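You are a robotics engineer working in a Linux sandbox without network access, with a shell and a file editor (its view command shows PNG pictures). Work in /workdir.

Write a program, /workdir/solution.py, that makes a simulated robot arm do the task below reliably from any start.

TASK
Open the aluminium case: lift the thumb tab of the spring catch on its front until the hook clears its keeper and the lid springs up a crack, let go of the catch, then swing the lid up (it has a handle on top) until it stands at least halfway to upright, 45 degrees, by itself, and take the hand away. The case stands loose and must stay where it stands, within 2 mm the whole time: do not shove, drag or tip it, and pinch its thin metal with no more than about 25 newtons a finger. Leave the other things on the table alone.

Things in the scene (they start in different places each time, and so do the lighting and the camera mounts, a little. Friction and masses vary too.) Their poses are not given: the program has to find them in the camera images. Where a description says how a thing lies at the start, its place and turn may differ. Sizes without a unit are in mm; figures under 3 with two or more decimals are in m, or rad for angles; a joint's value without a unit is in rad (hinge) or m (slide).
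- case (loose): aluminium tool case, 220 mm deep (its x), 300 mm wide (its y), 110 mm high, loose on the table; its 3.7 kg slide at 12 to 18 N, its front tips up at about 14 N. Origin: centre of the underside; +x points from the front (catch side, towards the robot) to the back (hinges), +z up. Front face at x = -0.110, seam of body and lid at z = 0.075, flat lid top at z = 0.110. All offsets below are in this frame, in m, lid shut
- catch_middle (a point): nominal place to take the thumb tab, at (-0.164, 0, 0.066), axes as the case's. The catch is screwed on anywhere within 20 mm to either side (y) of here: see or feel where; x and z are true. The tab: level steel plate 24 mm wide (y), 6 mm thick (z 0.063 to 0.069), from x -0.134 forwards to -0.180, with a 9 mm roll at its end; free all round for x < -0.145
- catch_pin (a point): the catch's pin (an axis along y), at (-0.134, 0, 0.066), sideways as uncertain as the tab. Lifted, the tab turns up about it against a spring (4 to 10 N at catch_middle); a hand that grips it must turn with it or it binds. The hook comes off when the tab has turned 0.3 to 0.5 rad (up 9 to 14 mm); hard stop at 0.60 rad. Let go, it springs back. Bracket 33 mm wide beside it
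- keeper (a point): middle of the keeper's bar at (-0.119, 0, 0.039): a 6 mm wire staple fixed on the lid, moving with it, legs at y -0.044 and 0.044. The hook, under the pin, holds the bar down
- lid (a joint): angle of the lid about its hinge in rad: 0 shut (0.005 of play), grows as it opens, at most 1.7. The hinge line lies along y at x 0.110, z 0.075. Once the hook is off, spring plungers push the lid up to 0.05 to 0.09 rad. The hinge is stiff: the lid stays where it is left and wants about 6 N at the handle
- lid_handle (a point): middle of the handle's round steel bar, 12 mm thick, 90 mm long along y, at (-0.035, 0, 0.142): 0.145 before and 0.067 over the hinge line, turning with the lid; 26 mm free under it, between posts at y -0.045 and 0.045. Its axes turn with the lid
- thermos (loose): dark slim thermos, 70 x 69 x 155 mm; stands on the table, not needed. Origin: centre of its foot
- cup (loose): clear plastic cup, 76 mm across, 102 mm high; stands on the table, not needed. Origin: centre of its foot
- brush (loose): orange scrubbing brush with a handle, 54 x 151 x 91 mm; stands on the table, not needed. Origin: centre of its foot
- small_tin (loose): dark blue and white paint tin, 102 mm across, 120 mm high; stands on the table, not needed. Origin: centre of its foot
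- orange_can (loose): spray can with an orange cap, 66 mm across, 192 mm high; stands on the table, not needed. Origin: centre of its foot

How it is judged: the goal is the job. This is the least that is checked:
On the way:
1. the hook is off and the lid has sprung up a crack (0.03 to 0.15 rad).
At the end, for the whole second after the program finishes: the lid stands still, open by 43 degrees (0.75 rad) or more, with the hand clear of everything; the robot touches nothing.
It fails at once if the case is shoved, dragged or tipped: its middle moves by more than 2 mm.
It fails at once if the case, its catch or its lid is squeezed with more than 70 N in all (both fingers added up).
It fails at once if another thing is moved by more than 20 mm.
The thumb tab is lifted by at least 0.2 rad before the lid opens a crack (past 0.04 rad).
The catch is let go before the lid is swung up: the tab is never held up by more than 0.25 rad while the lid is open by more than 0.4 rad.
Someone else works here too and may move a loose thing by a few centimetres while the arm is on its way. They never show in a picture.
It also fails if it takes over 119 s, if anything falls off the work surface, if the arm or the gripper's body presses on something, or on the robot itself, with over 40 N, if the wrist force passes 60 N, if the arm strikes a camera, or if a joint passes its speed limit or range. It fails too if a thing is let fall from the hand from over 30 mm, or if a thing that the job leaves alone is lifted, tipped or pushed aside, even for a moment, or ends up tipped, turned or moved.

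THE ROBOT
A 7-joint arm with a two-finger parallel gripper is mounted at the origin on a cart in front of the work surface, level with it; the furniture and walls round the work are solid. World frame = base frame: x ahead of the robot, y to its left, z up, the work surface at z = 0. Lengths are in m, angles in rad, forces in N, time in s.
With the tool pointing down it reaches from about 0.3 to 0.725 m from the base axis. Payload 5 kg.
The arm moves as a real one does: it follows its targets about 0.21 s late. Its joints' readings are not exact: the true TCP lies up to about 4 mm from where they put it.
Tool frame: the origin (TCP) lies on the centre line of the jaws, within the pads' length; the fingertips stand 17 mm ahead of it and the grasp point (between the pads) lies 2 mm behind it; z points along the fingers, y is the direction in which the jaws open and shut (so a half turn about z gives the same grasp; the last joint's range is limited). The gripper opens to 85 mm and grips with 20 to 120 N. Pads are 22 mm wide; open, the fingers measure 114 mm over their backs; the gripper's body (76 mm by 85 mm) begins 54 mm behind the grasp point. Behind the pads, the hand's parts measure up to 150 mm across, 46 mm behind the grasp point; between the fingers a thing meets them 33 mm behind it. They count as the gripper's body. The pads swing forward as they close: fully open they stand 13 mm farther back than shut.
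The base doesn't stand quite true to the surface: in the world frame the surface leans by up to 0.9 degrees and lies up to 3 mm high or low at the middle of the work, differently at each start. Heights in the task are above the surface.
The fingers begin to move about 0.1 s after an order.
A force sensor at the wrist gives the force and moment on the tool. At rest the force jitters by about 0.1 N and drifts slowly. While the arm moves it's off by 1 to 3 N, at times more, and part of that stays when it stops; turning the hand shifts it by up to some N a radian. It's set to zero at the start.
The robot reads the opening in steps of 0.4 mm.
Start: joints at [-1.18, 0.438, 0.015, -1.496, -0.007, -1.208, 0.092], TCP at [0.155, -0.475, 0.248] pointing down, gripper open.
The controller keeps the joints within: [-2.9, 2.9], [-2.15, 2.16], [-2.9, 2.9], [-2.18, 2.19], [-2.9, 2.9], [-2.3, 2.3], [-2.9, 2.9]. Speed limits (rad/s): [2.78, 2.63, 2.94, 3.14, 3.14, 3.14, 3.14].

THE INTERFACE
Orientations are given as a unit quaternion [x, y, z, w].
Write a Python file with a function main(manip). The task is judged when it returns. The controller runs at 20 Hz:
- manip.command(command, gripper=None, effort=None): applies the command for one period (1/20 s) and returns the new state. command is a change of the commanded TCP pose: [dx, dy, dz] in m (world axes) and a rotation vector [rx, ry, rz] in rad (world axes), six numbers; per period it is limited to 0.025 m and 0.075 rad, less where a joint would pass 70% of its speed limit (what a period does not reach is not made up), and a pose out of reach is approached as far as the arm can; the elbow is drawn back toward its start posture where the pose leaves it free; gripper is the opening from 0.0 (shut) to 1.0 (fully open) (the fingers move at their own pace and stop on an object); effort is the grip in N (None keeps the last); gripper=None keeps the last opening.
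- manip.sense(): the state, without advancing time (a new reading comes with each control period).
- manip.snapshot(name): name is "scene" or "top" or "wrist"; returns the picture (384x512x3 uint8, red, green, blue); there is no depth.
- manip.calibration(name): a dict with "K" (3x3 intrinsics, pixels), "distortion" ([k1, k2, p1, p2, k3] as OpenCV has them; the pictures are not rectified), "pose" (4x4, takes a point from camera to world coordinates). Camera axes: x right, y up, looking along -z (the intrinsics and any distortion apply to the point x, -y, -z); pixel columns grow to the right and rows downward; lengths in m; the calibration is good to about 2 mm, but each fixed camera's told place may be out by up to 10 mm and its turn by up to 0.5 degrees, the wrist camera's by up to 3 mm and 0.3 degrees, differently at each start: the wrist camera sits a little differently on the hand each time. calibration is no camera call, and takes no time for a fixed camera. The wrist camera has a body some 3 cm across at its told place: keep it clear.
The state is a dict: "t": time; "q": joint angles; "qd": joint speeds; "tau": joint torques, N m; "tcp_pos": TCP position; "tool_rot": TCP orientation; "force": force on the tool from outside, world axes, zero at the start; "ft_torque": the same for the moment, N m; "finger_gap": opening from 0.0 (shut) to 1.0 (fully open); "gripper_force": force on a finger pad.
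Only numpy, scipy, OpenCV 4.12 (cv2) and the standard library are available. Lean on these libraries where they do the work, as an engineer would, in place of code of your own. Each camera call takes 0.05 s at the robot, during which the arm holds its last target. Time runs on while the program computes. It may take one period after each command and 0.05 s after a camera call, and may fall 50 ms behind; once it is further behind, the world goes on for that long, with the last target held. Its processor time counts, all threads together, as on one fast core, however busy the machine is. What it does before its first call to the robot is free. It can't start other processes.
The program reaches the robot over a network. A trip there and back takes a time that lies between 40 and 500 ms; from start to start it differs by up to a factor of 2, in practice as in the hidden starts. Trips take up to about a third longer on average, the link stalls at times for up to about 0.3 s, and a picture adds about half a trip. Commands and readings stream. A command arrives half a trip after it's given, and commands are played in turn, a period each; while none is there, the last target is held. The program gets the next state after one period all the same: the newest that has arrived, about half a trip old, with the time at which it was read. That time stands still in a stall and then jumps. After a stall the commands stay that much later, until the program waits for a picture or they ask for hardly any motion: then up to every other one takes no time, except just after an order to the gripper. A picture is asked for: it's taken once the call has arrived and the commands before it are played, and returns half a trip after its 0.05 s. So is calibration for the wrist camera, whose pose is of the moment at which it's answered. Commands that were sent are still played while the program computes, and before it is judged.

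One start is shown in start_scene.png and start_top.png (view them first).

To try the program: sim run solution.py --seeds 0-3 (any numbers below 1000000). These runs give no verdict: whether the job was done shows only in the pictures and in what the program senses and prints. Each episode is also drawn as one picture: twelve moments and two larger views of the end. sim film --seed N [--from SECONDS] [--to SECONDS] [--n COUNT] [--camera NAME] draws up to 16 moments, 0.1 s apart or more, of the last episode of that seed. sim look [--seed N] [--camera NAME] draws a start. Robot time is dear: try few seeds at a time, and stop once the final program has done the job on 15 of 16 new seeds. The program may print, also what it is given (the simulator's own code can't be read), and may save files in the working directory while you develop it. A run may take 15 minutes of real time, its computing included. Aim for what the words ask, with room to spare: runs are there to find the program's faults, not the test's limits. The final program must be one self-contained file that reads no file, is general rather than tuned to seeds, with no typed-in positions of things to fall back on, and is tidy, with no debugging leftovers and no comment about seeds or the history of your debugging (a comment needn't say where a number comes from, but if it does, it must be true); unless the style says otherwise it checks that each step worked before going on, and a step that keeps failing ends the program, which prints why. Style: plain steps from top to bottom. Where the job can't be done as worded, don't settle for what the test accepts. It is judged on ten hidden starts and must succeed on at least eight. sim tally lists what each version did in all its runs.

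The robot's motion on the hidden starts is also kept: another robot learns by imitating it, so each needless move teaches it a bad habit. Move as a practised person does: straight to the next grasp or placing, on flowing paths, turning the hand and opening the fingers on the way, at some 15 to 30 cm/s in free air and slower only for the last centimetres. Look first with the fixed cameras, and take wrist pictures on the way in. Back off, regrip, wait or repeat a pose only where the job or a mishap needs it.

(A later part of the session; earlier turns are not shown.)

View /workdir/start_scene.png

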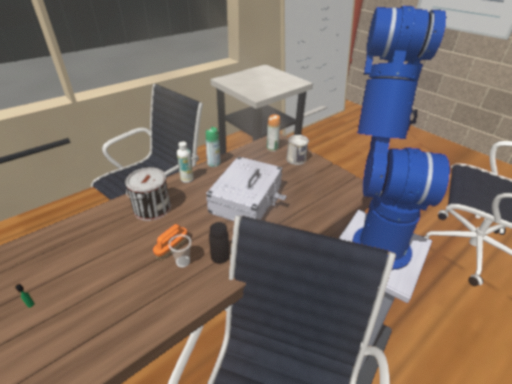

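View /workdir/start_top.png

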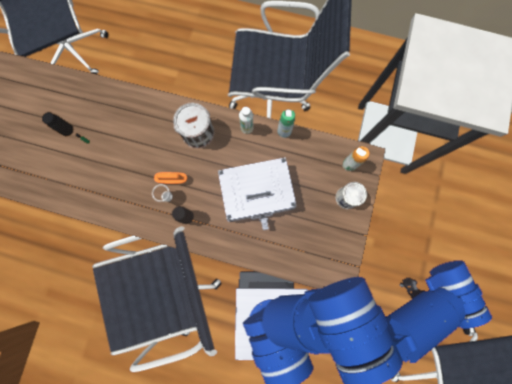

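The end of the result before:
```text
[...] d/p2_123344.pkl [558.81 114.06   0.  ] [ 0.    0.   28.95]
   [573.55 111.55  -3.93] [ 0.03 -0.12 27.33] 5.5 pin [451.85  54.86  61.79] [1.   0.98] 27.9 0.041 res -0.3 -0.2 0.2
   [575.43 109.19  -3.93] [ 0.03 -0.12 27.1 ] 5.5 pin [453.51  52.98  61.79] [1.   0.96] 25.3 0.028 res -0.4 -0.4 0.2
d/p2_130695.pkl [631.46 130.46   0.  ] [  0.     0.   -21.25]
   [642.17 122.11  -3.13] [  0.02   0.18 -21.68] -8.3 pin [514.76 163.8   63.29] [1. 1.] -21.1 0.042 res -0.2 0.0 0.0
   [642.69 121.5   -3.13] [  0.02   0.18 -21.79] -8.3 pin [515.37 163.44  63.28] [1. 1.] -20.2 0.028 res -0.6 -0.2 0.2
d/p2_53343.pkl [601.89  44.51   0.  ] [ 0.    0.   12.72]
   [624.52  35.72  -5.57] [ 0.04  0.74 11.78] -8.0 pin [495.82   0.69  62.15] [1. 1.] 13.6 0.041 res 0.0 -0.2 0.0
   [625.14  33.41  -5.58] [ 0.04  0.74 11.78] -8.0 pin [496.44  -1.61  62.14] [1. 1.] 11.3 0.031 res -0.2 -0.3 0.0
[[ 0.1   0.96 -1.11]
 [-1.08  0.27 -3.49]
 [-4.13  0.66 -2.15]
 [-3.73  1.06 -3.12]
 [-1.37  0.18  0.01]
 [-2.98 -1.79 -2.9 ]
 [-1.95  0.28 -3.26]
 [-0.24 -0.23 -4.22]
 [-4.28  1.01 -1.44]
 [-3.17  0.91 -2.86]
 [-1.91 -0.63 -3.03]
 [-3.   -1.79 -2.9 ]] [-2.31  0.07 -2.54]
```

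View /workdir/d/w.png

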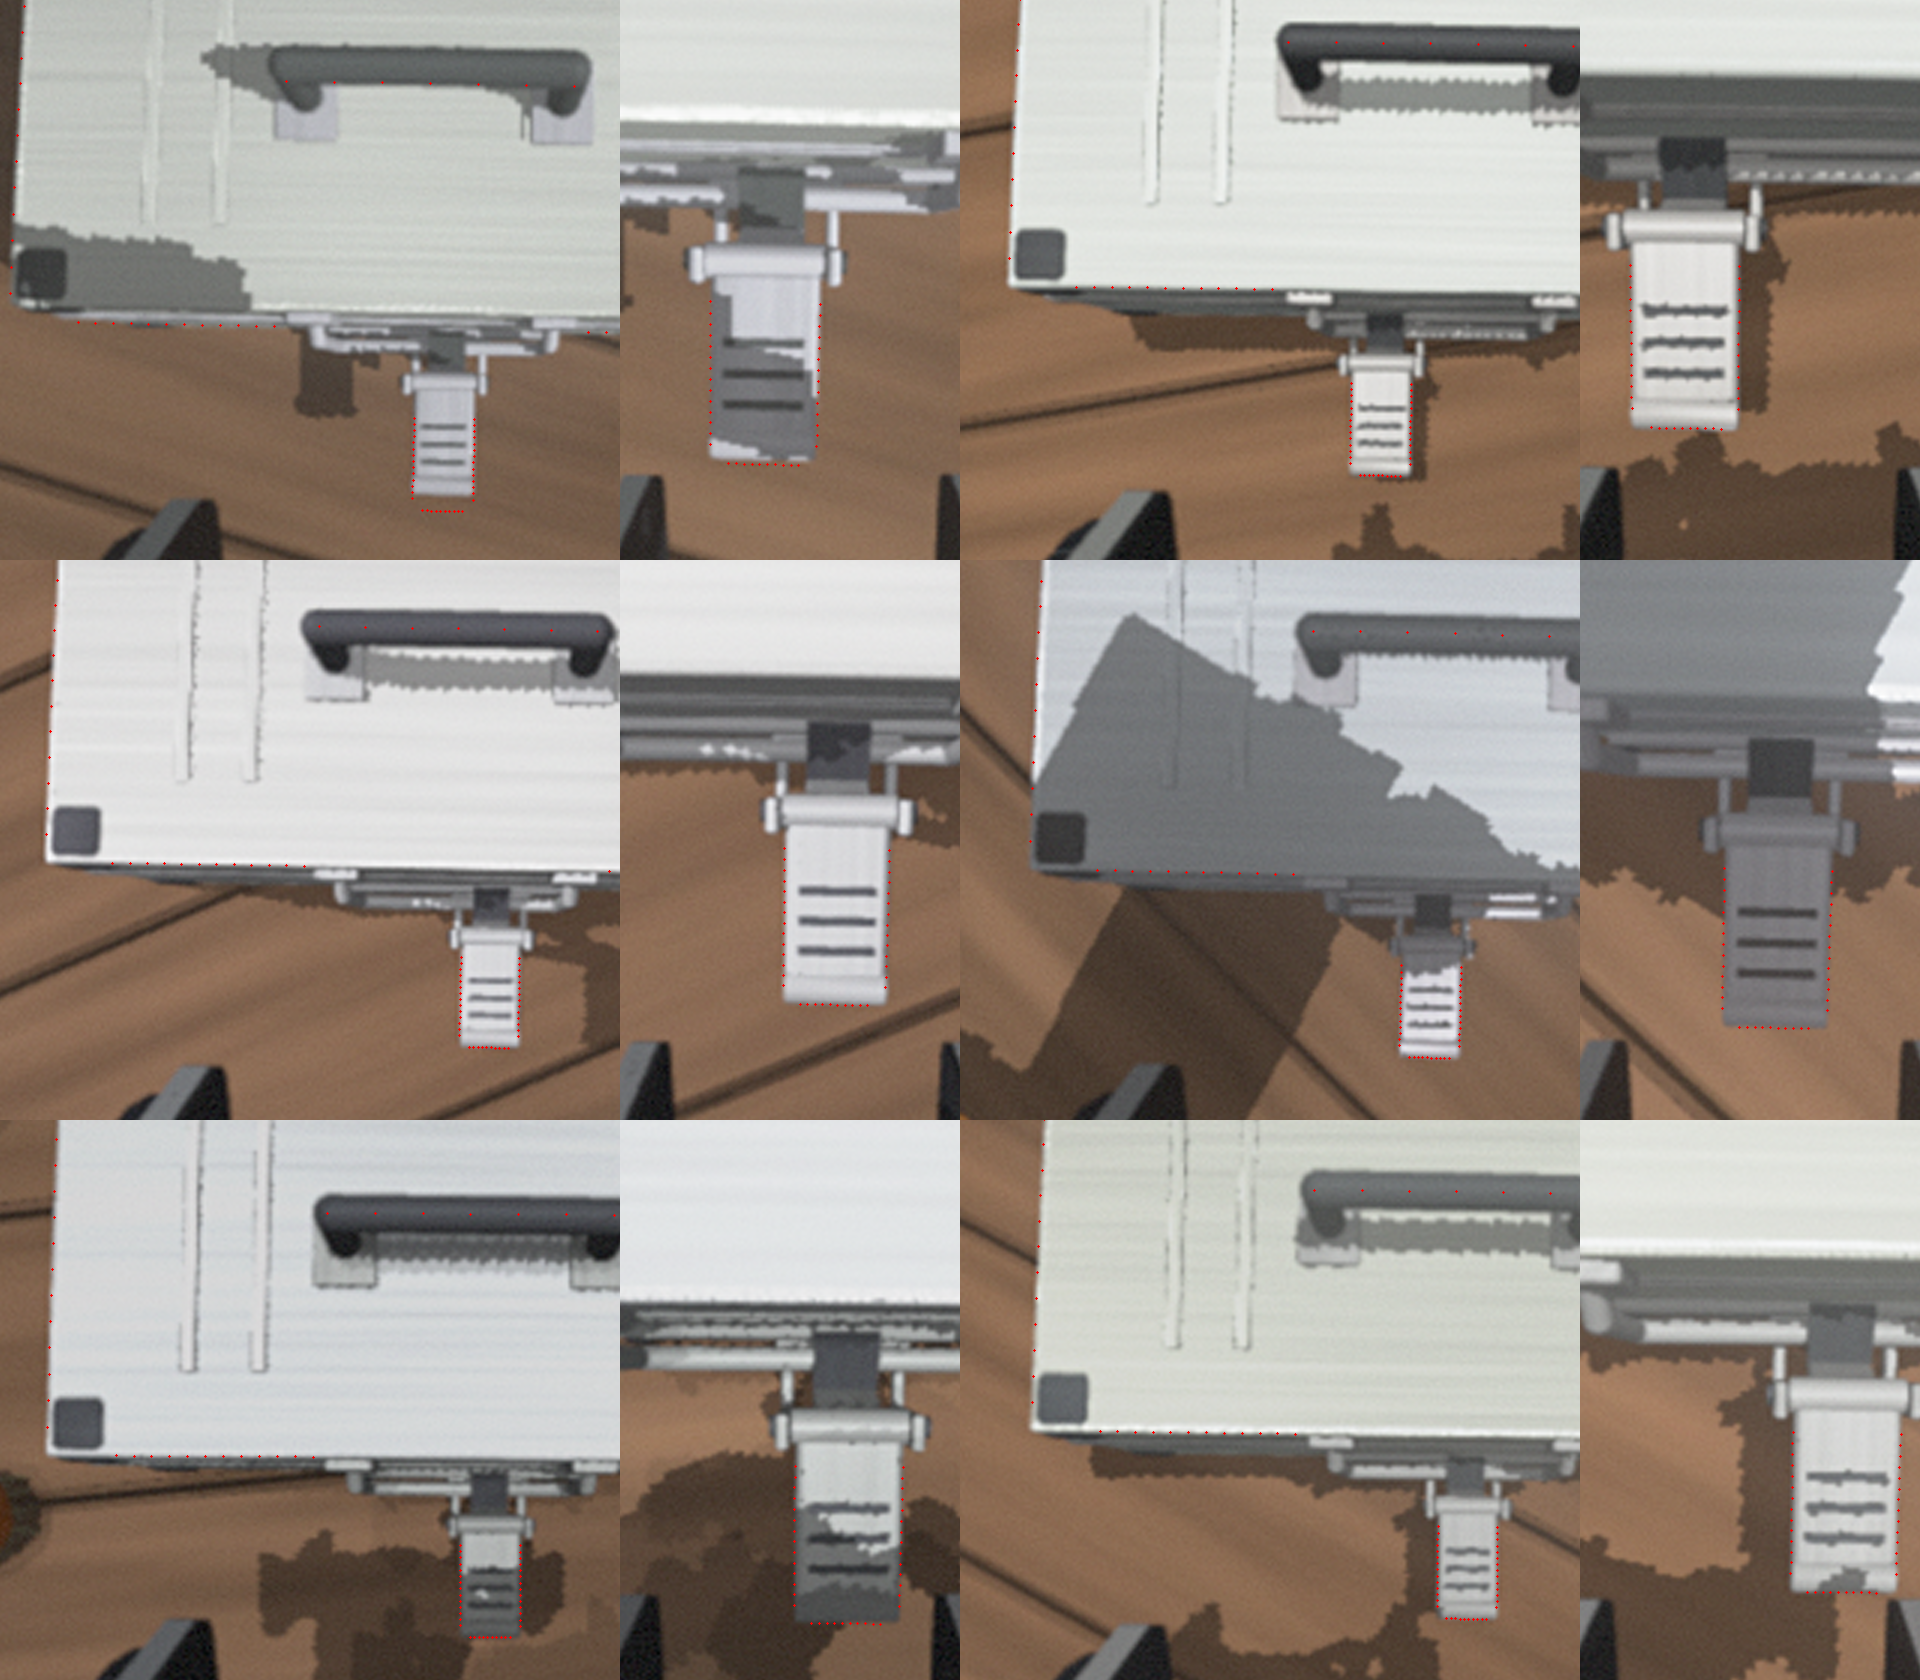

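```bash
cd /workdir; python3 - <<'E'
s=open('vis.py').read()
a=s.index('    lid_edges = LID_FRONT'); b=s.index('    on_tab, on_lid')
s=s[:a]+'''    def model(p):
        # The front shows several parallel lines, so it gives only a direction: p[7] lets it slide.
        c = unpack(p)
        front = LID_FRONT + [p[7], 0, 0]
        return np.r_[c.catch_point(TAB_EDGES), c.point(front if close_up else np.r_[front, LID_SIDES])]

    case = spot_tab(view, case)
    free = 1e-3 if close_up else 1.0
    guess = np.r_[case.origin, case.angles, case.catch_y, 0.0]
    spread = np.array([0.05, 0.05, 0.005 * free, 0.01 * free, 0.01 * free, 0.2, 0.05 * free, 0.01])
    params, agrees = fit_edges(view, view.metal(), model, guess, spread,
                               (8, 4, 2) if close_up else (32, 12, 5, 2))
'''+s[b:]
open('vis.py','w').write(s)
E
OMP_NUM_THREADS=1 python3 t1.py | head -18
cat > arm.py <<'E'


# ---------------------------------------------------------------- moving

PERIOD = 0.05


def progress(cruise_time, ramp=0.5):
    """Shares of a move done after each period, easing in and out of a steady pace."""
    ease = np.hanning(round(ramp / PERIOD) + 2)[1:-1]
    pace = np.convolve(np.ones(max(round(cruise_time / PERIOD), 1)), ease)
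    return np.cumsum(pace) / pace.sum()


class Arm:
    """The robot, with the pose last commanded and the newest state."""

    def __init__(self, manip):
        self.manip = manip
        self.state = manip.sense()
        self.pos, self.rot = self.measured()

    def measured(self):
        return np.array(self.state["tcp_pos"]), Rot.from_quat(self.state["tool_rot"])

    def step(self, pos, rot, gap=None):
        change = np.r_[pos - self.pos, (rot * self.rot.inv()).as_rotvec()]
        self.state = self.manip.command(change, None if gap is None else gap / MAX_GAP, 20)
        self.pos, self.rot = pos, rot
        LOG.append((self.state,pos,rot.as_quat()))

    def hold(self, seconds):
        for _ in range(round(seconds / PERIOD)):
            self.step(self.pos, self.rot)

    def settle(self):
        for _ in range(30):
            before = self.state
            self.hold(PERIOD)
            if self.state["t"] > before["t"] and np.abs(self.state["qd"]).max() < 0.015:
                break

    def move(self, points, rot, speed=0.28, gap=None, ramp=0.5):
        curve = BPoly(np.array([self.pos, *points])[:, None], [0, 1])
        start, turn = self.rot, (rot * self.rot.inv()).as_rotvec()
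        pace = np.linalg.norm(curve.derivative()(np.linspace(0.1, 0.9, 20)), axis=1).max()
        for u in progress(max(pace / speed, np.linalg.norm(turn) / 1.1), ramp):
            self.step(curve(u), Rot.from_rotvec(u * turn) * start, gap)
            gap = None
LOG=[]
def mk(im,cal): return View(im,cal['K'],cal['distortion'],cal['pose'][:3,3],Rot.from_matrix(cal['pose'][:3,:3]))
E
cat vis.py arm.py > probe3.py; cat >> probe3.py <<'E'
import pickle
def main(m):
    np.set_printoptions(precision=2,suppress=True,linewidth=170)
    arm=Arm(m)
    cal=m.calibration('wrist'); v0=mk(m.snapshot('wrist'),cal); arm.state=m.sense(); p,R=arm.measured()
    e=find_camera_error(v0,p,R); mp=R.inv().apply(v0.pos-p)-e; mr=R.inv()*v0.rot; print('e',e*1e3)
    c=find_case_from_above(mk(m.snapshot('top'),m.calibration('top')))
    def look():
        arm.settle(); im=m.snapshot('wrist'); arm.state=m.sense(); p,R=arm.pos,arm.rot=arm.measured()
        return replace(v0,image=im,pos=p+R.apply(mp),rot=R*mr)
    ori=lambda t:c.rot*about_y(-np.radians(t))*Rot.from_euler('x',np.pi)
    arm.move([c.point([-.15,0,.25])],ori(18)); c=fit_case(look(),c,False); print(c.catch_point(PIN)*1e3)
    arm.move([c.catch_point([-.178,0,.112])],ori(5),gap=.05); c=fit_case(look(),c,True); print(c.catch_point(PIN)*1e3)
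    def touch(p,d,name):
        d=np.array(d,float); p=np.array(p); arm.move([c.catch_point(p-d*.006)],ori(0),.1); arm.settle(); f0=arm.state['force']; D=c.rot.apply(d); r=[]
        for i in range(100):
            arm.step(arm.pos+D*.00015,arm.rot); f=-(arm.state['force']-f0)@D; r.append(((arm.measured()[0]-c.catch_point(p))@D*1e3,f))
            if f>2: break
        arm.hold(.6)
        print(name,np.array(r[-8:]).T,'end cmd',(arm.pos-c.catch_point(p))@D*1e3,'meas',(arm.measured()[0]-c.catch_point(p))@D*1e3,-(arm.state['force']-f0)@D)
        arm.move([c.catch_point(p-d*.008)],ori(0),.1)
    arm.step(arm.pos,arm.rot,0)
    arm.move([c.catch_point([-.2,0,.1])],ori(0))
    touch([-.191,0,.072],[1,0,0],'x')
    arm.move([c.catch_point([-.2,0,.18]),c.catch_point([-.095,0,.145])],ori(0))
    touch([-.095,0,.127],[0,0,-1],'z')
E
sim run probe3.py --seeds 17,7,1 | grep -v picture
```

```text
d/p2_-14912.pkl [575. -19.   0.] [0. 0. 0.]
   [590.64 -10.34  -2.24] [-0.01  0.17 -0.22] -3.7 pin [456.82 -13.54  64.15] [1.   0.98] 0.2 0.052 res 0.0 0.0 0.4
   [592.55 -12.17  -2.24] [-0.01  0.17 -0.31] -3.7 pin [458.72 -15.16  64.14] [1.   0.92] 0.2 0.039 res -0.1 -0.2 1.8
d/p2_-34561.pkl [592.52 -32.91   0.  ] [  0.     0.   -25.46]
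   [618.17 -47.93  -4.95] [  0.02   0.35 -26.25] 18.7 pin [506.64  27.95  61.87] [1.   0.95] -26.5 0.05 res 0.0 -0.2 0.6
   [617.53 -49.58  -4.96] [  0.02   0.35 -26.26] 18.7 pin [506.01  26.32  61.86] [1. 1.] -26.3 0.039 res -0.1 -0.4 0.4
d/p2_11230.pkl [537.95  15.28   0.  ] [  0.     0.   -38.88]
   [561.19   1.37  -7.2 ] [  0.01   0.13 -39.96] -13.5 pin [449.89  76.95  59.11] [1.   0.98] -39.1 0.049 res 0.0 0.0 0.8
   [562.91   1.65  -7.2 ] [  0.01   0.13 -39.87] -13.5 pin [451.49  77.05  59.11] [1. 1.] -36.9 0.045 res 0.0 -0.4 1.6
d/p2_123344.pkl [558.81 114.06   0.  ] [ 0.    0.   28.95]
   [573.68 111.63  -3.98] [ 0.02  0.12 27.35] 5.6 pin [452.24  55.05  62.3 ] [1.   0.95] 27.9 0.048 res 0.0 -0.2 0.8
   [575.55 109.36  -3.98] [ 0.02  0.12 27.15] 5.6 pin [453.91  53.2   62.3 ] [1.   0.96] 25.1 0.041 res 0.0 -0.4 1.6
d/p2_130695.pkl [631.46 130.46   0.  ] [  0.     0.   -21.25]
   [668.03 111.8   -3.27] [ -0.03   0.32 -21.69] -8.5 pin [540.73 153.32  63.48] [0.74 0.92] -21.1 0.054 res 0.0 1.8 0.5
   [643.14 121.48  -3.12] [ -0.03   0.32 -21.8 ] -8.5 pin [515.92 163.24  63.63] [1. 1.] -20.2 0.033 res 0.0 -0.2 1.6
d/p2_53343.pkl [601.89  44.51   0.  ] [ 0.    0.   12.72]
   [624.55  35.72  -5.59] [ 0.03  0.82 11.8 ] -7.9 pin [495.94   0.73  62.31] [1. 1.] 13.6 0.081 res 0.0 -0.2 0.2
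   [625.27  33.38  -5.61] [ 0.03  0.82 11.77] -7.9 pin [496.64  -1.56  62.29] [1. 1.] 10.8 0.055 res 0.0 -0.4 0.6
seed 17: ran (21.17 s)
  peaks (forces smoothed over 0.04 s; joint_speed as a share of its limit): {'wrist_N': 25.91, 'joint_speed': 0.24}
  printed:
    e [-0.27 -0.22 -4.19]
    [506.33  26.5   62.33]
    [505.84  26.51  62.34]
    x [[-1.43 -1.31 -1.16 -1.01 -0.81 -0.76 -0.72 -0.69]
     [ 0.06  0.01 -0.03  0.08  0.05  0.91  1.67  2.29]] end cmd 1.4999999999997684 meas -0.4395403603004076 9.558107887916174
    z [[-4.1  -4.05 -3.94 -3.88 -3.64 -3.06 -2.64 -2.39]
     [-0.2  -0.11 -0.04  0.   -0.02 -0.16  0.09  7.06]] end cmd -1.0500000000003753 meas -1.7325423884478814 14.311601508758148
seed 7: ran (21.72 s)
  peaks (forces smoothed over 0.04 s; joint_speed as a share of its limit): {'wrist_N': 33.11, 'joint_speed': 0.25}
  printed:
    e [-1.89 -0.6  -3.02]
    [535.29 155.97  63.91]
    [515.84 163.68  63.99]
    x [[-0.97 -0.82 -0.67 -0.51 -0.4  -0.35 -0.32 -0.29]
     [ 0.02  0.07  0.16  0.04  0.25  1.22  1.87  2.55]] end cmd 2.1000000000008323 meas 0.02899998459408266 12.105929942700502
    z [[-3.1  -3.04 -2.96 -2.89 -2.8  -2.74 -2.68 -2.65]
     [ 0.17  0.36  0.22  0.4   0.19  0.17  1.54  3.25]] end cmd -1.050000000000365 meas -1.7139235681194465 21.36060265348226
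seed 1: ran (19.19 s)
  peaks (forces smoothed over 0.04 s; joint_speed as a share of its limit): {'wrist_N': 28.25, 'joint_speed': 0.26}
  printed:
    e [-2.96 -1.81 -2.87]
    [495.25  -0.09  62.12]
    [499.27  -1.09  62.1 ]
    x [[-6.16 -5.58 -5.04 -4.67 -4.38 -4.07 -3.75 -3.55]
     [ 0.02  0.03 -0.08  0.09  0.15  0.14  0.3   2.05]] end cmd -2.400000000000212 meas -3.5313348049120465 2.671378423140312
    z [[-4.63 -4.58 -4.47 -4.43 -4.36 -4.11 -3.79 -3.35]
     [ 0.    0.03 -0.04  0.02  0.01  0.02  0.07  2.16]] end cmd -1.799999999999862 meas -2.508058777562341 15.033973703289314
3 run
```

```bash
cd /workdir; cat > t2.py <<'E'
exec(open('t1.py').read().replace("        b=cv2.resize(","""        if k==2:
            xs=np.arange(-.175,-.145,.0001);pr=map_coordinates(v.darkness(),v.project(c.catch_point(plane_grid(xs,np.arange(-.007,.007,.0005),.069).reshape(-1,3)))[:,::-1].T).reshape(-1,len(xs)).mean(0)
            from scipy.signal import find_peaks
            pk,pp=find_peaks(pr,prominence=20,width=1);print('RIB',xs[pk]*1e3,pp['widths']/10)
        b=cv2.resize("""))
E
python3 t2.py | grep RIB
```

```text
RIB [-166.7 -159.8 -152.8] [2.07 1.93 1.64]
RIB [-173.2 -166.8 -159.8 -152.8] [1.77 2.12 2.16 2.03]
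RIB [-167. -160. -153.] [2.06 2.   1.95]
RIB [-166.9 -160.  -153. ] [2.   1.95 1.98]
RIB [-167. -160. -153.] [2.01 1.99 2.28]
RIB [-166.9 -159.9 -152.8] [2.42 2.41 2.3 ]
```

```bash
cd /workdir; cat > solution.py <<'E'
"""Open the aluminium case: lift the catch's tab, let it go, swing the lid up by its handle."""
from dataclasses import dataclass, replace

import cv2
import numpy as np
from scipy.interpolate import BPoly
from scipy.ndimage import gaussian_filter1d, map_coordinates
from scipy.optimize import least_squares
from scipy.spatial.transform import Rotation as Rot

# The case, in its own frame (m).
DEPTH, WIDTH, LID_TOP = 0.220, 0.300, 0.110
HINGE = np.array([0.110, 0.0, 0.075])
HANDLE = np.array([-0.035, 0.0, 0.142])
BAR_RADIUS = 0.006
PIN = np.array([-0.134, 0.0, 0.066])
TAB_END, TAB_TOP, TAB_WIDTH = -0.180, 0.069, 0.024
TAB_RIBS = (-0.167, -0.160, -0.153)

# The hand, in the tool frame (m).
MAX_GAP = 0.085
OPEN_TIP, SHUT_TIP = 0.004, 0.017
PAD_NEAR, PAD_FAR, PAD_TIP = 0.0104, -0.0116, 0.0013  # an open pad's outline, as the camera sees it
GRIP = 20.0  # N

# The arm: each joint's axis and the link that follows it.
AXES = np.array([[0, 0, 1], [0, 1, 0], [0, 0, 1], [0, -1, 0], [0, 0, 1], [0, -1, 0], [0, 0, 1.0]])
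LINKS = AXES * np.array([0.331, 0.0998, 0.4202, 0.0826, 0.3408, 0.0598, 0.3418])[:, None]
ELBOW_RANGE = (-2.10, -0.55)
PERIOD = 0.05

# The job. A tilt leans the top of the hand away from the hinge (rad).
TAB_HOLD = np.array([-0.173, 0.0, 0.066])
TAB_TURN = 0.55
LID_OPEN = 0.95
VIEW_TILT, TAB_TILT, HANDLE_TILT, OPEN_TILT = 0.31, 0.26, 0.60, 0.10


class StepFailed(Exception):
    """A step did not work; the message says why."""


def about_y(angle):
    """The turn that raises the tab or the lid by this angle."""
    return Rot.from_rotvec([0.0, angle, 0.0])


@dataclass
class Case:
    """Pose of the case and the sideways offset of its catch."""
    origin: np.ndarray
    angles: np.ndarray  # roll, pitch, yaw
    catch_y: float = 0.0

    @property
    def rot(self):
        return Rot.from_euler("xyz", self.angles)

    def point(self, p):
        return self.origin + self.rot.apply(p)

    def catch_point(self, p):
        return self.point(np.add(p, [0.0, self.catch_y, 0.0]))

    def lid_point(self, p, lid):
        return self.point(HINGE + about_y(lid).apply(p - HINGE))


# ---------------------------------------------------------------- seeing

@dataclass
class View:
    """A picture with the calibration of the camera that took it."""
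    image: np.ndarray
    K: np.ndarray
    distortion: np.ndarray
    pos: np.ndarray
    rot: Rot

    def project(self, points):
        p = self.rot.inv().apply(points - self.pos) * [1, -1, -1]
        uv = p[:, :2] / np.maximum(p[:, 2:], 1e-3)
        r2 = np.minimum((uv ** 2).sum(axis=1, keepdims=True), 3.0)
        k1, k2, _, _, k3 = self.distortion
        return uv * np.polyval([k3, k2, k1, 1], r2) * np.diag(self.K)[:2] + self.K[:2, 2]

    def resample(self, grid):
        """The picture's colours at a 2-D grid of world points."""
        uv = self.project(grid.reshape(-1, 3)).reshape(*grid.shape[:2], 2)
        return cv2.remap(self.image, uv.astype(np.float32), None, cv2.INTER_LINEAR)

    def darkness(self):
        return -self.image.mean(axis=2, dtype=np.float32)

    def metal(self):
        """High on bare metal, low on brown wood, lit or in shadow."""
        return 2 * self.image[..., 2].astype(np.float32) - self.image[..., 0]


def take_view(manip, name):
    camera = manip.calibration(name)
    pose = np.array(camera["pose"])
    return View(manip.snapshot(name), np.array(camera["K"]), np.array(camera["distortion"]),
                pose[:3, 3], Rot.from_matrix(pose[:3, :3]))


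def metal_mask(image):
    red, blue = image[..., 0], image[..., 2]
    return ((blue > 0.78 * red) & (blue > 52)).astype(np.uint8)


def plane_grid(xs, ys, z):
    return np.stack(np.broadcast_arrays(xs[None, :], ys[:, None], z), axis=-1)


def outline(segments):
    """Sample straight edges, each given as (start, end, outward, count).

    Returns rows in threes: a point, a step along the edge, a step outward.
    """
    rows = []
    for start, end, outward, count in segments:
        along = np.subtract(end, start) / np.linalg.norm(np.subtract(end, start))
        for p in np.linspace(start, end, count):
            rows += [p, p + 1e-3 * along, p + 1e-3 * np.array(outward)]
    return np.array(rows)


SIDES = (-1, 1)
RIM = LID_TOP - 0.001  # the lid's edges are bevelled
PAD_EDGES = outline(segment for y in (-MAX_GAP / 2, MAX_GAP / 2) for segment in (
    ((0.007, y, PAD_TIP), (-0.008, y, PAD_TIP), (0, 0, 1), 8),
    ((PAD_FAR, y, -0.006), (PAD_FAR, y, -0.021), (-1, 0, 0), 8),
    ((PAD_NEAR, 1.025 * y, PAD_TIP), (PAD_NEAR, 1.06 * y, PAD_TIP), (1, 0, 0), 5)))
LID_SIDES = outline(((-0.100, s * WIDTH / 2, RIM), (0.080, s * WIDTH / 2, RIM), (0, s, 0), 20)
                    for s in SIDES)
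LID_FRONT = outline(((-DEPTH / 2, s * 0.055, RIM), (-DEPTH / 2, s * 0.125, RIM), (-1, 0, 0), 12)
                    for s in SIDES)
TAB_EDGES = np.r_[
    outline([((TAB_END, -0.008, 0.067), (TAB_END, 0.008, 0.067), (-1, 0, 0), 14)]),
    outline(((-0.143, s * TAB_WIDTH / 2, TAB_TOP), (-0.175, s * TAB_WIDTH / 2, TAB_TOP), (0, s, 0), 14)
            for s in SIDES)]
RIB_EDGES = outline(((x - s * 0.001, -0.006, TAB_TOP), (x - s * 0.001, 0.006, TAB_TOP), (s, 0, 0), 4)
                    for x in TAB_RIBS for s in SIDES)


def edge_profiles(view, channel, edges, reach):
    """How steeply the channel falls outward, within reach pixels (one or each) of the edge points."""
    uv, along, outward = view.project(edges).reshape(-1, 3, 2).transpose(1, 0, 2)
    normal = (along - uv)[:, ::-1] * [1, -1]
    normal *= np.sign(((outward - uv) * normal).sum(axis=1, keepdims=True))
    normal /= np.linalg.norm(normal, axis=1, keepdims=True) + 1e-12
    offsets = np.arange(-np.max(reach) - 2, np.max(reach) + 2.1, 0.2)
    samples = uv[:, None] + offsets[:, None] * normal[:, None]
    values = map_coordinates(channel, [samples[..., 1], samples[..., 0]], order=1, cval=np.nan)
    fall = np.nan_to_num(-gaussian_filter1d(values, 3.5, order=1) / 0.2)
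    return uv, normal, offsets, fall * (np.abs(offsets) <= np.reshape(reach, (-1, 1)))


def fit_edges(view, channel, model, guess, spread, reaches):
    """Fit the parameters of model(), an outline in the world, to the picture.

    Returns them and, for each edge point, whether the picture bears it out.
    """
    params = guess
    for reach in reaches:
        uv, normal, offsets, fall = edge_profiles(view, channel, model(params), reach)
        found = uv + offsets[fall.argmax(axis=1), None] * normal
        seen = fall.max(axis=1) > 3

        def misses(p):
            return seen * ((view.project(model(p)[::3]) - found) * normal).sum(axis=1)

        params = least_squares(lambda p: np.r_[misses(p), (p - guess) / spread], params,
                               loss="soft_l1", f_scale=0.5, x_scale=spread, max_nfev=15, ftol=1e-3).x
    return params, seen & (np.abs(misses(params)) < 1.5)


def find_case_from_above(view):
    """Rough pose of the case from the lid-sized patch of metal in the top picture, or None."""
    step = 0.003
    xs, ys = np.arange(0.2, 1.0, step), np.arange(-0.55, 0.55, step)
    mask = metal_mask(view.resample(plane_grid(xs, ys, LID_TOP)))
    mask = cv2.morphologyEx(mask, cv2.MORPH_CLOSE, np.ones((3, 3), np.uint8))
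    mask = cv2.morphologyEx(mask, cv2.MORPH_OPEN, cv2.getStructuringElement(cv2.MORPH_ELLIPSE, (15, 15)))
    best, best_misfit = None, 0.12
    for contour in cv2.findContours(mask, cv2.RETR_EXTERNAL, cv2.CHAIN_APPROX_NONE)[0]:
        (col, row), (depth, width), degrees = cv2.minAreaRect(contour)
        if depth > width:
            depth, width, degrees = width, depth, degrees + 90
        unfilled = 1 - cv2.contourArea(contour) / max(depth * width, 1)
        misfit = abs(depth * step - DEPTH) + abs(width * step - WIDTH) + 0.2 * unfilled
        if misfit < best_misfit:
            patch = Case(np.array([xs[0] + col * step, ys[0] + row * step, 0.0]),
                         np.radians([0.0, 0.0, (degrees + 90) % 180 - 90]))
            # The patch takes in the front face too, so measure from its back edge.
            best = replace(patch, origin=patch.point([(depth * step - DEPTH) / 2, 0, 0]))
            best_misfit = misfit
    return best


def find_camera_mount(view, tcp, tool):
    """The wrist camera in the tool frame, shifted so that the open pads appear where they are, or None."""
    shift, agrees = fit_edges(view, view.darkness(), lambda p: tcp + tool.apply(PAD_EDGES + p),
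                              np.zeros(3), np.full(3, 0.004), (12, 5, 2))
    if agrees.mean() < 0.7:
        return None
    return replace(view, pos=tool.inv().apply(view.pos - tcp) - shift, rot=tool.inv() * view.rot)


def spot_tab(view, case):
    """Move the case's pose to where a wrist picture shows its edges and its tab."""
    step = 0.0015
    xs, ys = np.arange(-0.28, 0.0, step), np.arange(-0.18, 0.18, step)
    grid = plane_grid(xs, ys, TAB_TOP)

    def plan_view(c):
        return view.resample(c.catch_point(grid.reshape(-1, 3)).reshape(grid.shape))

    # The case's edges all run along its axes: their mean direction, modulo 90 degrees, is its turn.
    colours = plan_view(case)
    inside = cv2.erode(colours.any(axis=2).astype(np.uint8), np.ones((17, 17), np.uint8))
    gy, gx = np.gradient(cv2.GaussianBlur(metal_mask(colours).astype(np.float32), (0, 0), 2.5))
    turn = np.angle((inside * (gx ** 2 + gy ** 2) * np.exp(4j * np.arctan2(gy, gx))).sum()) / 4
    case = replace(case, angles=case.angles + [0, 0, turn])

    # The tab's free end: metal with a margin of table on three sides.
    margin, width, length = 8, round(TAB_WIDTH / step), 24
    template = np.pad(np.ones((width, length), np.uint8), ((margin, margin), (margin, 0)))
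    col, row = cv2.minMaxLoc(cv2.matchTemplate(metal_mask(plan_view(case)), template, cv2.TM_SQDIFF))[2]
    corner = np.array([xs[col + margin] - step / 2, ys[row + margin] - step / 2, 0])
    return replace(case, origin=case.point(corner - [TAB_END, -TAB_WIDTH / 2, 0]))


def fit_case(view, case, close_up):
    """Exact pose of the case from a wrist picture, or None if the picture does not bear it out.

    A close-up misses the lid's sides, so it keeps the height, the lean and the catch's offset.
    """
    tab = np.r_[TAB_EDGES, RIB_EDGES] if close_up else TAB_EDGES
    lid = LID_FRONT if close_up else np.r_[LID_FRONT, LID_SIDES]
    on_tab = np.arange(0, len(tab) + len(lid), 3) < len(tab)

    def model(p):
        # The front shows several parallel lines, so it gives only a direction: p[7] lets it slide.
        c = Case(p[:3], p[3:6], p[6])
        return np.r_[c.catch_point(tab), c.point(lid + [p[7], 0, 0])]

    case = spot_tab(view, case)
    free = 1e-3 if close_up else 1.0
    guess = np.r_[case.origin, case.angles, case.catch_y, 0.0]
    spread = np.array([0.05, 0.05, 0.005 * free, 0.01 * free, 0.01 * free, 0.2, 0.05 * free, 0.01])
    reaches = [np.where(on_tab, 3, reach) for reach in (12 if close_up else 32, 8, 3)]
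    p, agrees = fit_edges(view, view.metal(), model, guess, spread, reaches)
    if agrees[on_tab].mean() < 0.7 or agrees[~on_tab].mean() < (0.25 if close_up else 0.5):
        return None
    return Case(p[:3], p[3:6], p[6])


# ---------------------------------------------------------------- hand poses

def tab_hand(case, tilt):
    """Fingers down, jaws across the tab, camera over the case."""
    return case.rot * about_y(-tilt) * Rot.from_euler("x", np.pi)


def tab_pose(case, turn, tilt):
    """The fingertips on the sides of the tab, turned up with it about its pin."""
    rot = tab_hand(case, tilt - turn)
    hold = case.catch_point(PIN + about_y(turn).apply(TAB_HOLD - PIN))
    return hold - rot.apply([0, 0, SHUT_TIP - 0.008]), rot


def handle_pose(case, lid, tilt, depth=0.012):
    """The open hand astride the handle, its front pad on the bar at this depth from the fingertip."""
    rot = tab_hand(case, tilt) * Rot.from_euler("z", np.pi / 2)
    return case.lid_point(HANDLE, lid) - rot.apply([0, MAX_GAP / 2 - BAR_RADIUS, OPEN_TIP - depth]), rot


def reachable_tilt(pose_at, wanted, joints):
    """The tilt nearest to the wanted one at which pose_at(tilt) keeps the elbow in its range."""
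    def misses(x):
        pos, frame = np.zeros(3), np.eye(3)
        for axis, link, angle in zip(AXES, LINKS, x):
            frame = frame @ cv2.Rodrigues(axis * angle)[0]
            pos += frame @ link
        goal, rot = pose_at(x[7])
        return np.r_[pos - goal, 0.3 * (frame * [-1, -1, 1] - rot.as_matrix()).ravel(),
                     0.1 * x[2], 0.01 * (x[7] - wanted)]

    low, high = np.full(8, -np.inf), np.full(8, np.inf)
    low[3], high[3] = ELBOW_RANGE
    start = np.clip(np.r_[joints, wanted], low, high)
    return least_squares(misses, start, bounds=(low, high), method="dogbox", xtol=1e-4, max_nfev=25).x[7]


# ---------------------------------------------------------------- moving

def progress(cruise_time, ramp=0.5):
    """Shares of a move done after each period, easing in and out of a steady pace."""
    ease = np.hanning(round(ramp / PERIOD) + 2)[1:-1]
    pace = np.convolve(np.ones(max(round(cruise_time / PERIOD), 1)), ease)
    return np.cumsum(pace) / pace.sum()


class Arm:
    """The robot, with the pose last commanded and the newest state."""

    def __init__(self, manip):
        self.manip = manip
        self.state = manip.sense()
        self.pos, self.rot = self.measured()

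    def measured(self):
        return np.array(self.state["tcp_pos"]), Rot.from_quat(self.state["tool_rot"])

    @property
    def force(self):
        return np.array(self.state["force"])

    @property
    def gap(self):
        return self.state["finger_gap"] * MAX_GAP

    def step(self, pos, rot, gap=None):
        change = np.r_[pos - self.pos, (rot * self.rot.inv()).as_rotvec()]
        self.state = self.manip.command(change, None if gap is None else gap / MAX_GAP, GRIP)
        self.pos, self.rot = pos, rot

    def wait(self, done, seconds, gap=None):
        """Stand still until done() or for this long; tells whether it came true."""
        for _ in range(round(seconds / PERIOD)):
            self.step(self.pos, self.rot, gap)
            gap = None
            if done():
                return True
        return False

    def move(self, points, rot, speed=0.28, gap=None, guard=np.inf):
        """Follow a Bezier curve to the last point; stops and returns False on a push over guard (N)."""
        curve = BPoly(np.array([self.pos, *points])[:, None], [0, 1])
        start, turn, rest = self.rot, (rot * self.rot.inv()).as_rotvec(), self.force
        pace = np.linalg.norm(curve.derivative()(np.linspace(0.1, 0.9, 20)), axis=1).max()
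        for u in progress(max(pace / speed, np.linalg.norm(turn) / 1.1)):
            self.step(curve(u), Rot.from_rotvec(u * turn) * start, gap)
            gap = None
            if np.linalg.norm(self.force - rest) > guard:
                return False
        return True

    def settle(self):
        self.wait(lambda: np.abs(self.state["qd"]).max() < 0.015, 1.5)

    def look(self, mount):
        """A wrist picture, placed by the pose that the arm reports with it."""
        image = self.manip.snapshot("wrist")
        self.state = self.manip.sense()
        pos, rot = self.measured()
        return replace(mount, image=image, pos=pos + rot.apply(mount.pos), rot=rot * mount.rot)


# ---------------------------------------------------------------- steps

def retry(attempt, problem, tries=3):
    for _ in range(tries):
        result = attempt()
        if result is not None:
            return result
    raise StepFailed(problem)


def approach_tab(arm, mount, case):
    """Come down to just over the tab, measuring the case on the way; returns it and the hand's tilt."""
    for _ in range(3):
        above = case.point([-0.15, 0.0, 0.25])
        tilt = reachable_tilt(lambda t: (above, tab_hand(case, t)), VIEW_TILT, arm.state["q"])
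        arm.move([above], tab_hand(case, tilt), gap=0.05)
        arm.settle()
        view = arm.look(mount)
        arm.pos, arm.rot = arm.measured()
        seen = fit_case(view, case, close_up=False)
        if seen is None:
            case = spot_tab(view, case)
            continue
        case = seen
        tilt = reachable_tilt(lambda t: tab_pose(case, 0.0, t), TAB_TILT, arm.state["q"])
        pos, rot = tab_pose(case, 0.0, tilt)
        arm.move([pos + [0, 0, 0.030]], rot)
        arm.settle()
        view = arm.look(mount)
        arm.pos, arm.rot = arm.measured()
        seen = fit_case(view, case, close_up=True)
        if seen is not None:
            return seen, tilt
    raise StepFailed("the wrist camera cannot make out the case and its tab")


def grip_tab(arm, case, tilt):
    pos, rot = tab_pose(case, 0.0, tilt)
    if not arm.move([pos + [0, 0, 0.022], pos], rot, speed=0.08, guard=5.0):
        raise StepFailed("bump")
    arm.wait(lambda: np.linalg.norm(arm.measured()[0] - pos) < 0.004, 1.0)
    rest = arm.force
    if not arm.wait(lambda: arm.state["gripper_force"] > GRIP / 2, 2.0, gap=0.0):
        raise StepFailed("grip")
    return rest


def lift_tab(arm, case, tilt, rest):
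    give = np.zeros(3)
    for u in np.r_[progress(1.6), np.ones(6)]:
        turn = u * TAB_TURN
        along = (case.rot * about_y(turn)).apply([[1, 0, 0], [0, 1, 0]])
        give += 2e-4 * PERIOD * along.T @ along @ (arm.force - rest)
        pos, rot = tab_pose(case, turn, tilt)
        arm.step(pos + give, rot)


def swing_lid(arm, case, lid):
    first = lid - 0.04
    tilts = [reachable_tilt(lambda t: handle_pose(case, first, t, -0.03), HANDLE_TILT, arm.state["q"]),
             reachable_tilt(lambda t: handle_pose(case, LID_OPEN, t), OPEN_TILT, arm.state["q"])]
    print('tilts',tilts)
    pos, rot = handle_pose(case, first, tilts[0])
    back = -rot.apply([0, 0, 1])
    arm.move([arm.pos + case.rot.apply([-0.01, 0, 0.11]), pos + 0.11 * back, pos + 0.03 * back, pos], rot, gap=MAX_GAP)
    arm.wait(lambda: np.linalg.norm(arm.measured()[0] - pos) < 0.004, 1.0)
    rest = arm.force
    for u in progress(2.4):
        arm.step(*handle_pose(case, first + u * (LID_OPEN - first), tilts[0] + u * (tilts[1] - tilts[0]), 0.012-0.003*u))
    arm.settle()


def main(manip):
    arm = Arm(manip)
    mount = find_camera_mount(take_view(manip, "wrist"), *arm.measured())
    case = find_case_from_above(take_view(manip, "top"))
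    case, tilt = approach_tab(arm, mount, case)
    print(case,tilt); manip.note=(case,mount)
    rest = grip_tab(arm, case, tilt)
    lift_tab(arm, case, tilt, rest)
    arm.look(mount)
    arm.wait(lambda: arm.gap > TAB_WIDTH + 0.003, 1.5, gap=0.05)
    swing_lid(arm, case, 0.07)
    arm.move([arm.pos + arm.rot.apply([0, 0.012, -0.08])], arm.rot, speed=0.2)
    arm.settle()
    arm.look(mount)
    take_view(manip,"scene")
E
cat > rec.py <<'E'

# ---- development recorder
_main = main
class _Rec:
    def __init__(s,m): s.m=m; s.log=[]; s.pics=[]; s.cal={}; s.fits=[]
    def sense(s): return s.m.sense()
    def command(s,c,g=None,e=None):
        st=s.m.command(c,g,e); s.log.append((np.array(c),g,st)); return st
    def snapshot(s,n):
        im=s.m.snapshot(n); s.pics.append((n,im,s.m.sense(),len(s.log))); return im
    def calibration(s,n):
        s.cal[n]=s.m.calibration(n); return s.cal[n]
def main(m):
    import pickle
    r=_Rec(m); g=globals(); f=g['fit_case']
    def fc(*a,**k):
        c=f(*a,**k); r.fits.append(None if c is None else (c.origin,c.angles,c.catch_y)); return c
    g['fit_case']=fc
    try: _main(r)
    finally:
        g['fit_case']=f
        n='/workdir/d/r_%d.pkl'%int(m.calibration('top')['pose'][0][3]*1e6); print(n)
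        pickle.dump((r.log,r.pics,r.cal,r.fits),open(n,'wb'))
E
cat > tr.py <<'E'
from solution import *
import pickle,sys
np.set_printoptions(precision=1,suppress=True,linewidth=170,floatmode='fixed')
log,pics,cal,fits=pickle.load(open(sys.argv[1],'rb'))
c=Case(*[f for f in fits if f][-1]);st=int(sys.argv[2]); t0,t1=map(float,sys.argv[3:5])
for cmd,g,s in log[::st]:
    if not t0<s['t']<t1: continue
    R=c.rot.inv();z=R.apply(Rot.from_quat(s['tool_rot']).apply([0,0,1]))
    print('%.2f'%s['t'],R.apply(s['tcp_pos']-c.origin)*1e3,'tilt %.2f'%np.arctan2(z[0],-z[2]),'F',R.apply(s['force']),'gap %.1f gf %.0f q4 %.2f'%(s['finger_gap']*85,s['gripper_force'],s['q'][3]))
E
cat > t1.py <<'E'
from solution import *
import pickle,glob,time
np.set_printoptions(precision=2,suppress=True,linewidth=170)
def mk(im,cal): return View(im,cal['K'],cal['distortion'],cal['pose'][:3,3],Rot.from_matrix(cal['pose'][:3,:3]))
for f in sorted(glob.glob('d/p2_*')):
    top,log,pics=pickle.load(open(f,'rb'))
    c=find_case_from_above(mk(*top));print(f,c.origin*1e3,np.degrees(c.angles))
    s=pics[0][2];m=find_camera_mount(mk(*pics[0][:2]),s['tcp_pos'],Rot.from_quat(s['tool_rot']));q0=s['q']
    for k in (1,2):
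        s=pics[k][2];R=Rot.from_quat(s['tool_rot']);v=replace(m,image=pics[k][0],pos=s['tcp_pos']+R.apply(m.pos),rot=R*m.rot)
        t=time.time();c=fit_case(v,c,k==2);t=time.time()-t
        print('  ',c.origin*1e3,np.degrees(c.angles),round(c.catch_y*1e3,1),'pin',c.catch_point(PIN)*1e3,round(t,3))
    t=time.time()
    print('  ',np.array([reachable_tilt(lambda t:(c.point([-.15,0,.25]),tab_hand(c,t)),VIEW_TILT,q0),reachable_tilt(lambda t:tab_pose(c,0,t),TAB_TILT,s['q']),reachable_tilt(lambda t:handle_pose(c,.03,t,-.03),HANDLE_TILT,s['q']),reachable_tilt(lambda t:handle_pose(c,.95,t),OPEN_TILT,s['q'])]),time.time()-t)
E
OMP_NUM_THREADS=1 python3 t1.py
```

```text
d/p2_-14912.pkl [597. -19.   0.] [0. 0. 0.]
   [589.65 -10.3   -0.06] [ 0.01  0.23 -0.22] -3.7 pin [455.9  -13.52  66.47] 0.097
   [592.11 -12.13  -0.07] [ 0.01  0.23 -0.31] -3.7 pin [458.35 -15.13  66.46] 0.104
   [0.31 0.12 0.6  0.1 ] 0.21287322044372559
d/p2_-34561.pkl [613.26 -42.79   0.  ] [  0.     0.   -25.46]
   [617.11 -47.48  -2.83] [  0.03   0.46 -26.25] 18.8 pin [505.68  28.33  64.25] 0.087
   [616.9  -49.34  -2.84] [  0.03   0.46 -26.26] 18.8 pin [505.48  26.5   64.24] 0.067
   [0.31 0.24 0.6  0.11] 0.27436065673828125
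d/p2_11230.pkl [555.32   1.27   0.  ] [  0.     0.   -38.88]
   [560.5    1.92  -5.12] [  0.02   0.14 -39.96] -13.5 pin [449.21  77.5   61.19] 0.082
   [562.51   2.    -5.12] [  0.02   0.14 -39.87] -13.5 pin [451.09  77.39  61.19] 0.071
   [0.31 0.18 0.54 0.1 ] 0.2990891933441162
d/p2_123344.pkl [576.84 124.04   0.  ] [ 0.    0.   28.95]
   [573.   111.25  -1.77] [-0.24  0.04 27.84] 6.6 pin [451.32  54.81  64.29] 0.049
   [575.85 107.73  -1.73] [-0.24  0.04 27.08] 6.6 pin [453.43  52.91  64.33] 0.046
   [0.31 0.15 0.6  0.1 ] 0.10131525993347168
d/p2_130695.pkl [651.85 122.53   0.  ] [  0.     0.   -21.25]
   [641.54 122.37  -0.87] [  0.01   0.54 -21.69] -8.3 pin [514.53 163.94  66.38] 0.042
   [642.7  121.55  -0.88] [  0.01   0.54 -21.8 ] -8.3 pin [515.78 163.37  66.37] 0.039
   [0.31 0.26 0.6  0.21] 0.14211702346801758
d/p2_53343.pkl [621.56  48.95   0.  ] [ 0.    0.   12.72]
   [623.6   35.54  -3.56] [ 0.04  1.11 11.77] -7.9 pin [495.33   0.66  65.03] 0.056
   [624.72  33.38  -3.59] [ 0.04  1.11 11.77] -7.9 pin [496.44  -1.51  65.  ] 0.044
   [0.31 0.26 0.6  0.17] 0.0843958854675293
```

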